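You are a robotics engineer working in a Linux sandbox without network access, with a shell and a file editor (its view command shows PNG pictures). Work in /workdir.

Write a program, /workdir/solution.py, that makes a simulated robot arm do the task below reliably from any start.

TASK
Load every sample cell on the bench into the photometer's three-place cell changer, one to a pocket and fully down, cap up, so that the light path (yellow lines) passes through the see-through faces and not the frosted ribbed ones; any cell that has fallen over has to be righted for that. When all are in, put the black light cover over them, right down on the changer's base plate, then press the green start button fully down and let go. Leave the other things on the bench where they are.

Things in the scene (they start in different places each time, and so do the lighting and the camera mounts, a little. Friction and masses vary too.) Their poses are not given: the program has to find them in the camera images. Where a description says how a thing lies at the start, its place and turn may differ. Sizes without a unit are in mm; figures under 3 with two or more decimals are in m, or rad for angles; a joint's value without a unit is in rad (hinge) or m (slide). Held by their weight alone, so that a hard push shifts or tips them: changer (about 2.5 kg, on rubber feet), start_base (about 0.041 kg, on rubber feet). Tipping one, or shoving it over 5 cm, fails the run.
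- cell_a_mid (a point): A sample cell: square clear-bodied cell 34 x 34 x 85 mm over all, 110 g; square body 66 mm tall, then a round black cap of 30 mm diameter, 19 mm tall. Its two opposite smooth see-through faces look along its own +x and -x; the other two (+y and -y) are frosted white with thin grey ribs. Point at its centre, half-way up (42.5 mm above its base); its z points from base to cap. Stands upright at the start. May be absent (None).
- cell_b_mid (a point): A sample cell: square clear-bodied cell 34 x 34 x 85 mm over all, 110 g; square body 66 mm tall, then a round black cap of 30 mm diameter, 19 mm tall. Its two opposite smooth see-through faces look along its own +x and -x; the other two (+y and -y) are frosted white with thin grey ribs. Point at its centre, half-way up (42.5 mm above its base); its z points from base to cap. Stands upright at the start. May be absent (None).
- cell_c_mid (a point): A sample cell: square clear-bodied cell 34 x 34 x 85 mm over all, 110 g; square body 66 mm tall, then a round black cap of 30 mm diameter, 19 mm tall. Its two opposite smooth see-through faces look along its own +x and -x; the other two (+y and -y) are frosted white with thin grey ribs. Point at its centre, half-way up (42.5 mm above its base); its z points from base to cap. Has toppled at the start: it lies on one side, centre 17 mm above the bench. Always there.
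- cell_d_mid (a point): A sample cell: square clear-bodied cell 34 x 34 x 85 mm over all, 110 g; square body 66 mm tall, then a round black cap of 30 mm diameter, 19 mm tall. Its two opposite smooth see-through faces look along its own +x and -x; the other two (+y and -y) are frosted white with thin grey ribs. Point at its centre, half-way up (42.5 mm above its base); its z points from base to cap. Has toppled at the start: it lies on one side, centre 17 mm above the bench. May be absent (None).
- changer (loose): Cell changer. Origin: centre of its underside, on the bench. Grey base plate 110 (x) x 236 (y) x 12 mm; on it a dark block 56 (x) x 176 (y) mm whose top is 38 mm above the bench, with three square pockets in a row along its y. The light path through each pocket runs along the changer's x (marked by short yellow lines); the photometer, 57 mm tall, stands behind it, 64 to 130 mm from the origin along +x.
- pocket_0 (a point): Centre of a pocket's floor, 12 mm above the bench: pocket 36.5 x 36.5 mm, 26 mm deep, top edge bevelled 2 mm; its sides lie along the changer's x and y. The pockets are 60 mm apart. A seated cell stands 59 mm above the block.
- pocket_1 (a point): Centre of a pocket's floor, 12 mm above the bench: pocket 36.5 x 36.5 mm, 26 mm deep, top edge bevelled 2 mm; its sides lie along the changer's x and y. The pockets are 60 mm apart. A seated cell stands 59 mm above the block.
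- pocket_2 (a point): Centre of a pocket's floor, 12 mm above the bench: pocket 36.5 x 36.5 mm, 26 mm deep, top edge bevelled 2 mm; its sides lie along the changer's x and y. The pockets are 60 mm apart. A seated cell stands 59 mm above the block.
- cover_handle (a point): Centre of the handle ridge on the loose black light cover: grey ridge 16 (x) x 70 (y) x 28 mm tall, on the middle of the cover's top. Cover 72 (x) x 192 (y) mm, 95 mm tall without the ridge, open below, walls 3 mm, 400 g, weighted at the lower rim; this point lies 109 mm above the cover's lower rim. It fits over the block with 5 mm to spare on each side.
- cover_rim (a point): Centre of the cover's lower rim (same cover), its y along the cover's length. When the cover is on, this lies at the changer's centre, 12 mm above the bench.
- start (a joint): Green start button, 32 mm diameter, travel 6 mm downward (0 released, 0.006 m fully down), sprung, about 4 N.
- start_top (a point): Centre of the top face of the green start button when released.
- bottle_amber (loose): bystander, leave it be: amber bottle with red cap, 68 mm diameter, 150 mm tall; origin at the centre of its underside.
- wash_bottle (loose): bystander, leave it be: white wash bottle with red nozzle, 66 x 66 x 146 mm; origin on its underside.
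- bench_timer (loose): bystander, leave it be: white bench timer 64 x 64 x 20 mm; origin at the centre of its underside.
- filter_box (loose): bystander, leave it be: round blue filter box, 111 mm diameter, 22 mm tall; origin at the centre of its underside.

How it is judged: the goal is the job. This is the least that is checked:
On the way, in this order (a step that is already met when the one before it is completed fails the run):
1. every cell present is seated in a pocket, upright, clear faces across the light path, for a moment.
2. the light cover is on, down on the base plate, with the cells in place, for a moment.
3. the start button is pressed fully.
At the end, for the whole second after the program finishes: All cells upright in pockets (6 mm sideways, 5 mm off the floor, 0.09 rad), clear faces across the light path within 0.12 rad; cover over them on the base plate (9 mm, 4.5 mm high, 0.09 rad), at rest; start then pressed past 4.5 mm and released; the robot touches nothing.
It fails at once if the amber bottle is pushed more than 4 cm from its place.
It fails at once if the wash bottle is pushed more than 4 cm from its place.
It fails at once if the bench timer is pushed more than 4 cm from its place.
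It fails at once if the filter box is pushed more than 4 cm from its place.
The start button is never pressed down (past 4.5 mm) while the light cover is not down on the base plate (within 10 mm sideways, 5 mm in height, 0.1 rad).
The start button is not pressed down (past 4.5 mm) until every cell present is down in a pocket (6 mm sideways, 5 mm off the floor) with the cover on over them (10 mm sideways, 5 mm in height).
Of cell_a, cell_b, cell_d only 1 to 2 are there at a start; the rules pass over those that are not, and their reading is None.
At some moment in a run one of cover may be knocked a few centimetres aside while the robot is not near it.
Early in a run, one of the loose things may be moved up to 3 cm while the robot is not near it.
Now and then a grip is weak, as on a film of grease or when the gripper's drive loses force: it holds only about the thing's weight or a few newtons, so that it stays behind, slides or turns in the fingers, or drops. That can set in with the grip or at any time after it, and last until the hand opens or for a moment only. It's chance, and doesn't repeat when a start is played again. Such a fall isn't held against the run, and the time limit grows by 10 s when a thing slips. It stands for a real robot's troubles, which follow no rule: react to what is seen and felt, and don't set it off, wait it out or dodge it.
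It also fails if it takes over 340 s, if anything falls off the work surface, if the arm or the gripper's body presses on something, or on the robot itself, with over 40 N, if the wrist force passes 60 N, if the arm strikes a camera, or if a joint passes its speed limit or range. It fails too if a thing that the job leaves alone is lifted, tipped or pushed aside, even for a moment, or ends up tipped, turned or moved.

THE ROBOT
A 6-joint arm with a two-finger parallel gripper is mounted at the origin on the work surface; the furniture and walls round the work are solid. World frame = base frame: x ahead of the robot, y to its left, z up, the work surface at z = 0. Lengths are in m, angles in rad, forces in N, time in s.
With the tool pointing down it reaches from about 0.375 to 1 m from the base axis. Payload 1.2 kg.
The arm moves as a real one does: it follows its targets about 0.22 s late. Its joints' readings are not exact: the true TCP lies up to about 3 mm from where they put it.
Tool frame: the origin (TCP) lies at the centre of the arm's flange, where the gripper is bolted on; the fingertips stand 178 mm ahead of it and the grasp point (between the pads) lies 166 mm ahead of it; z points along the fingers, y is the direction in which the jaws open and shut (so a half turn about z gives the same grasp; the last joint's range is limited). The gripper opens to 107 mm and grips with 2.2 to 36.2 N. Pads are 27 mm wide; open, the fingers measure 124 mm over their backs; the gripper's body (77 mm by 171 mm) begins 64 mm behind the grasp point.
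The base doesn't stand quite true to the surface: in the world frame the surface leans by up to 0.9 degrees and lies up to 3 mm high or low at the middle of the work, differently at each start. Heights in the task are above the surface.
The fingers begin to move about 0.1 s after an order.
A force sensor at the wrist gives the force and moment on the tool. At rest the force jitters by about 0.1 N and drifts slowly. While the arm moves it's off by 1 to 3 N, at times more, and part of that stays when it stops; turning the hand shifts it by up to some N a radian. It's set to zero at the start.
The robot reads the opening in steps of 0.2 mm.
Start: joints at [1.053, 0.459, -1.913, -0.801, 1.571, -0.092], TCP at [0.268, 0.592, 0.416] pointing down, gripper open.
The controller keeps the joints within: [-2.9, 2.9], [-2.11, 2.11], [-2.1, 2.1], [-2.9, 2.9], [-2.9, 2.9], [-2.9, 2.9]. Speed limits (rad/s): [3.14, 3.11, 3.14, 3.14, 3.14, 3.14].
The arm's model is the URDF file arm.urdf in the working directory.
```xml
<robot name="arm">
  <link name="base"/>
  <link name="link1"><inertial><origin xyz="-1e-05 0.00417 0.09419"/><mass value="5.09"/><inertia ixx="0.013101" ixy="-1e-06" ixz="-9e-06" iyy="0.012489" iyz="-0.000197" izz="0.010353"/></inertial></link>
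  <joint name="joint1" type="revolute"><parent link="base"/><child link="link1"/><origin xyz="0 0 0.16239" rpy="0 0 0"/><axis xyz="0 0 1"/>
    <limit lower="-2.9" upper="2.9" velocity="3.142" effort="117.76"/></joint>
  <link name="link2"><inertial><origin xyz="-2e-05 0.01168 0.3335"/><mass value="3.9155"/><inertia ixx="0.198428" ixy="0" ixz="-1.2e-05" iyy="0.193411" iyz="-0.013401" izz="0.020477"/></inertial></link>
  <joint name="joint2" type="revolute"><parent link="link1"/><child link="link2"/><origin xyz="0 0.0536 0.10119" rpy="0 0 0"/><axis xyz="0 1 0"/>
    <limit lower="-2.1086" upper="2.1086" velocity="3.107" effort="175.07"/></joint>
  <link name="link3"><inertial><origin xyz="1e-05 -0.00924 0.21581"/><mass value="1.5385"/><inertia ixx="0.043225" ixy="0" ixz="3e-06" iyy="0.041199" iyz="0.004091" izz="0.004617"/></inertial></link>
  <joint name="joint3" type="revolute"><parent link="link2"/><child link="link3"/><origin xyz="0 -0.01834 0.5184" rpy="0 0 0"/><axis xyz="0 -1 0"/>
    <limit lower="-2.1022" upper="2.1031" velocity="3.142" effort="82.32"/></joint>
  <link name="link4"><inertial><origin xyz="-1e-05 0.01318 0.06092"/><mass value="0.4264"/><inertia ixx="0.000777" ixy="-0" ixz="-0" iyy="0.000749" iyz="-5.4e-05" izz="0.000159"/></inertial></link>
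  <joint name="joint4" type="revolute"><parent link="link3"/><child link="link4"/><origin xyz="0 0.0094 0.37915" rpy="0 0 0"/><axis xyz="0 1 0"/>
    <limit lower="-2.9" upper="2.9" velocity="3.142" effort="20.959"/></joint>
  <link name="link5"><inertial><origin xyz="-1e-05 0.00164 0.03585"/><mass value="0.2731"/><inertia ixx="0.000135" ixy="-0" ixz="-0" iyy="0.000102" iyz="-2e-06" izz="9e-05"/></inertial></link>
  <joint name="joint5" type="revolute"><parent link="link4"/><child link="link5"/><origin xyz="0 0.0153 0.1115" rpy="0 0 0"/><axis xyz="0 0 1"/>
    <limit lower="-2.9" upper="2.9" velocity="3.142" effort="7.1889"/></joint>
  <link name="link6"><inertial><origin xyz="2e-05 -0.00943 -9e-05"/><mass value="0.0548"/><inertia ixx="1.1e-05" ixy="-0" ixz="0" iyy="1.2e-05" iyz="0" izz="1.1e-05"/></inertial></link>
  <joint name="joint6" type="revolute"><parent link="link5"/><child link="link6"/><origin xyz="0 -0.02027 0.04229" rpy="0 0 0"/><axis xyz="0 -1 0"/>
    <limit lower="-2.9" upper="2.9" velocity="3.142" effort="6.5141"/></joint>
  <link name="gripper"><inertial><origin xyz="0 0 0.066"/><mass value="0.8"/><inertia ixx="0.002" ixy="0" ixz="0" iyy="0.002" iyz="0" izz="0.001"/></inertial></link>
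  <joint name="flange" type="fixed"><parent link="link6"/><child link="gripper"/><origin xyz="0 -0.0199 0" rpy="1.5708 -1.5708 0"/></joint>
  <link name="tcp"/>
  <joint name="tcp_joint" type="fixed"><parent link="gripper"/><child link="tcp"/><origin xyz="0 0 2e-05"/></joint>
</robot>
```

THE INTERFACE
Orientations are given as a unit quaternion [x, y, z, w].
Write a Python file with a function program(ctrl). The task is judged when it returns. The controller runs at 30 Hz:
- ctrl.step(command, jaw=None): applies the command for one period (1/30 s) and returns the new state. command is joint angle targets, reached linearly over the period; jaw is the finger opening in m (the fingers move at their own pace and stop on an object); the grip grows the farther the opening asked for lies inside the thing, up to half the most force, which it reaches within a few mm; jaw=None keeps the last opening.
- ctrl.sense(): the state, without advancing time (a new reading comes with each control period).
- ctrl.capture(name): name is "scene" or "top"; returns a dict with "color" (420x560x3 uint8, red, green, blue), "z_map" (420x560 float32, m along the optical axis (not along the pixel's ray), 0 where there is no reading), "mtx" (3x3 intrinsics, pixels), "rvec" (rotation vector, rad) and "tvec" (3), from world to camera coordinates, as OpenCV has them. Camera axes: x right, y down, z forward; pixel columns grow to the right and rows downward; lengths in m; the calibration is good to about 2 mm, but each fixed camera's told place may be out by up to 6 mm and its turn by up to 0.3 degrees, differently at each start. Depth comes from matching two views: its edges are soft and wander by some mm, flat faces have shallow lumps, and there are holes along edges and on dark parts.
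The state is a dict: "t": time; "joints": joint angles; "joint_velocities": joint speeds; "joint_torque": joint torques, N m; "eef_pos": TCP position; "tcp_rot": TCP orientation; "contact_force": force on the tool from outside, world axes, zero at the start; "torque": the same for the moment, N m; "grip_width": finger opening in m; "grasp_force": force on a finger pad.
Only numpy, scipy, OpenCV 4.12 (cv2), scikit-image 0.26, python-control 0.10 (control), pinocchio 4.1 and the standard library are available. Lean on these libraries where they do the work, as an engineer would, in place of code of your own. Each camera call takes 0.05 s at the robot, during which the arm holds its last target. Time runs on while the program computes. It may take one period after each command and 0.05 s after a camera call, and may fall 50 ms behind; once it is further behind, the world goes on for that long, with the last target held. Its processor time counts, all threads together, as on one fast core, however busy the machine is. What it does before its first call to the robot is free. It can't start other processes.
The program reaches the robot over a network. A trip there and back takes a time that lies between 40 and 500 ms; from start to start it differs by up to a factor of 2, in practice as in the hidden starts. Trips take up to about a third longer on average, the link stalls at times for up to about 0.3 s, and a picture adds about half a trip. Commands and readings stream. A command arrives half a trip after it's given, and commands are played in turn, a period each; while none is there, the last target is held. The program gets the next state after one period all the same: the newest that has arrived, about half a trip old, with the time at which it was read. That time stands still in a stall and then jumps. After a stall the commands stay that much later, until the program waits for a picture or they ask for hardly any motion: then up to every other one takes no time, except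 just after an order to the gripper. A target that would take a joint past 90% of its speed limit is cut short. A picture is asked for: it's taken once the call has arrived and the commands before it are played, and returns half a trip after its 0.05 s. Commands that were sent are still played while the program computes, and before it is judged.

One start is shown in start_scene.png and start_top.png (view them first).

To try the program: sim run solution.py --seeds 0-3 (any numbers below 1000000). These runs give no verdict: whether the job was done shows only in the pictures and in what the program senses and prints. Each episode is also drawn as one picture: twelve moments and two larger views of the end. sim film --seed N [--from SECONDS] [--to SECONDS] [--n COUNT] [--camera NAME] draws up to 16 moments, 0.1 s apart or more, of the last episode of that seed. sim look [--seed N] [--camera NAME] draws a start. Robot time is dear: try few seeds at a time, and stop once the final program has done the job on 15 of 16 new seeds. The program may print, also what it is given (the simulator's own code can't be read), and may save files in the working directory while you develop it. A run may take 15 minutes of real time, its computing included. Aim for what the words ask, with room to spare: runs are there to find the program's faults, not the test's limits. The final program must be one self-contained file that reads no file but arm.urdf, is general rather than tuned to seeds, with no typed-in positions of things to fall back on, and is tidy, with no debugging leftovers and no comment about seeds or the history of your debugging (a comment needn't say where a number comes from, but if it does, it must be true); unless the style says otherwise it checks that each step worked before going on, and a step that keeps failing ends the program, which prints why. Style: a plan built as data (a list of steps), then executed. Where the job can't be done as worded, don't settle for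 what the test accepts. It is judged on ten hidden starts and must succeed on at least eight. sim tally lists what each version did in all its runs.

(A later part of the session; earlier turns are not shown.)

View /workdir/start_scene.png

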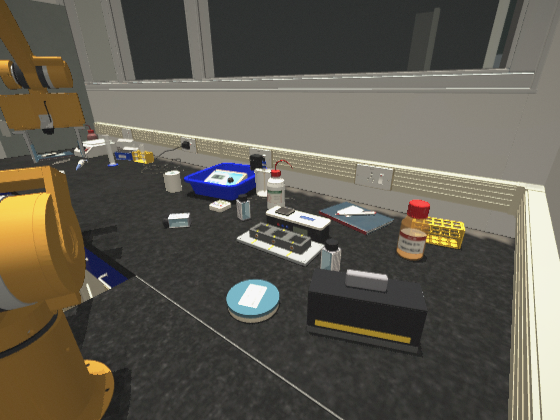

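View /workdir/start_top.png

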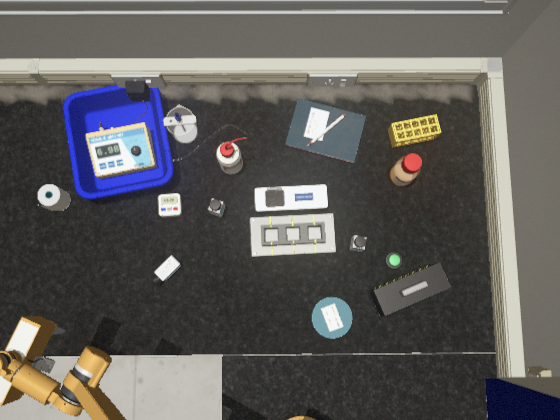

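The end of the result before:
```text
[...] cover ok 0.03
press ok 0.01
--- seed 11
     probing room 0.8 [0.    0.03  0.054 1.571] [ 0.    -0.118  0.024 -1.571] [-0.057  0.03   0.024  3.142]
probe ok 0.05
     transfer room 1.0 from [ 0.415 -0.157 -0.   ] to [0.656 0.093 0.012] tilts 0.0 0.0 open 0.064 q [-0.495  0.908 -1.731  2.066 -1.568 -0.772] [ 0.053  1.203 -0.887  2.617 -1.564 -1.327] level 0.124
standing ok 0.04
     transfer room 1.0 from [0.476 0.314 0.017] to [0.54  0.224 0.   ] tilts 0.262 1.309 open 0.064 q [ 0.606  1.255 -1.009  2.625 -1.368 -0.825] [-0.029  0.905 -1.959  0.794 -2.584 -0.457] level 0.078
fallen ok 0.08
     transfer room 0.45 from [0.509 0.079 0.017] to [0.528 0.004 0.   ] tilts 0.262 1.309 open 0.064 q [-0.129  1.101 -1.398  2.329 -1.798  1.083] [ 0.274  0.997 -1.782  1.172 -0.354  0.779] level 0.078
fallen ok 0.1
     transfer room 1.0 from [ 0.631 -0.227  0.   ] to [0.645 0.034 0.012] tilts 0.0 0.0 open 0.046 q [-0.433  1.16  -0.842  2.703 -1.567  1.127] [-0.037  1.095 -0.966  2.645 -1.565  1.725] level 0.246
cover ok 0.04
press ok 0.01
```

View /workdir/pics/c.png

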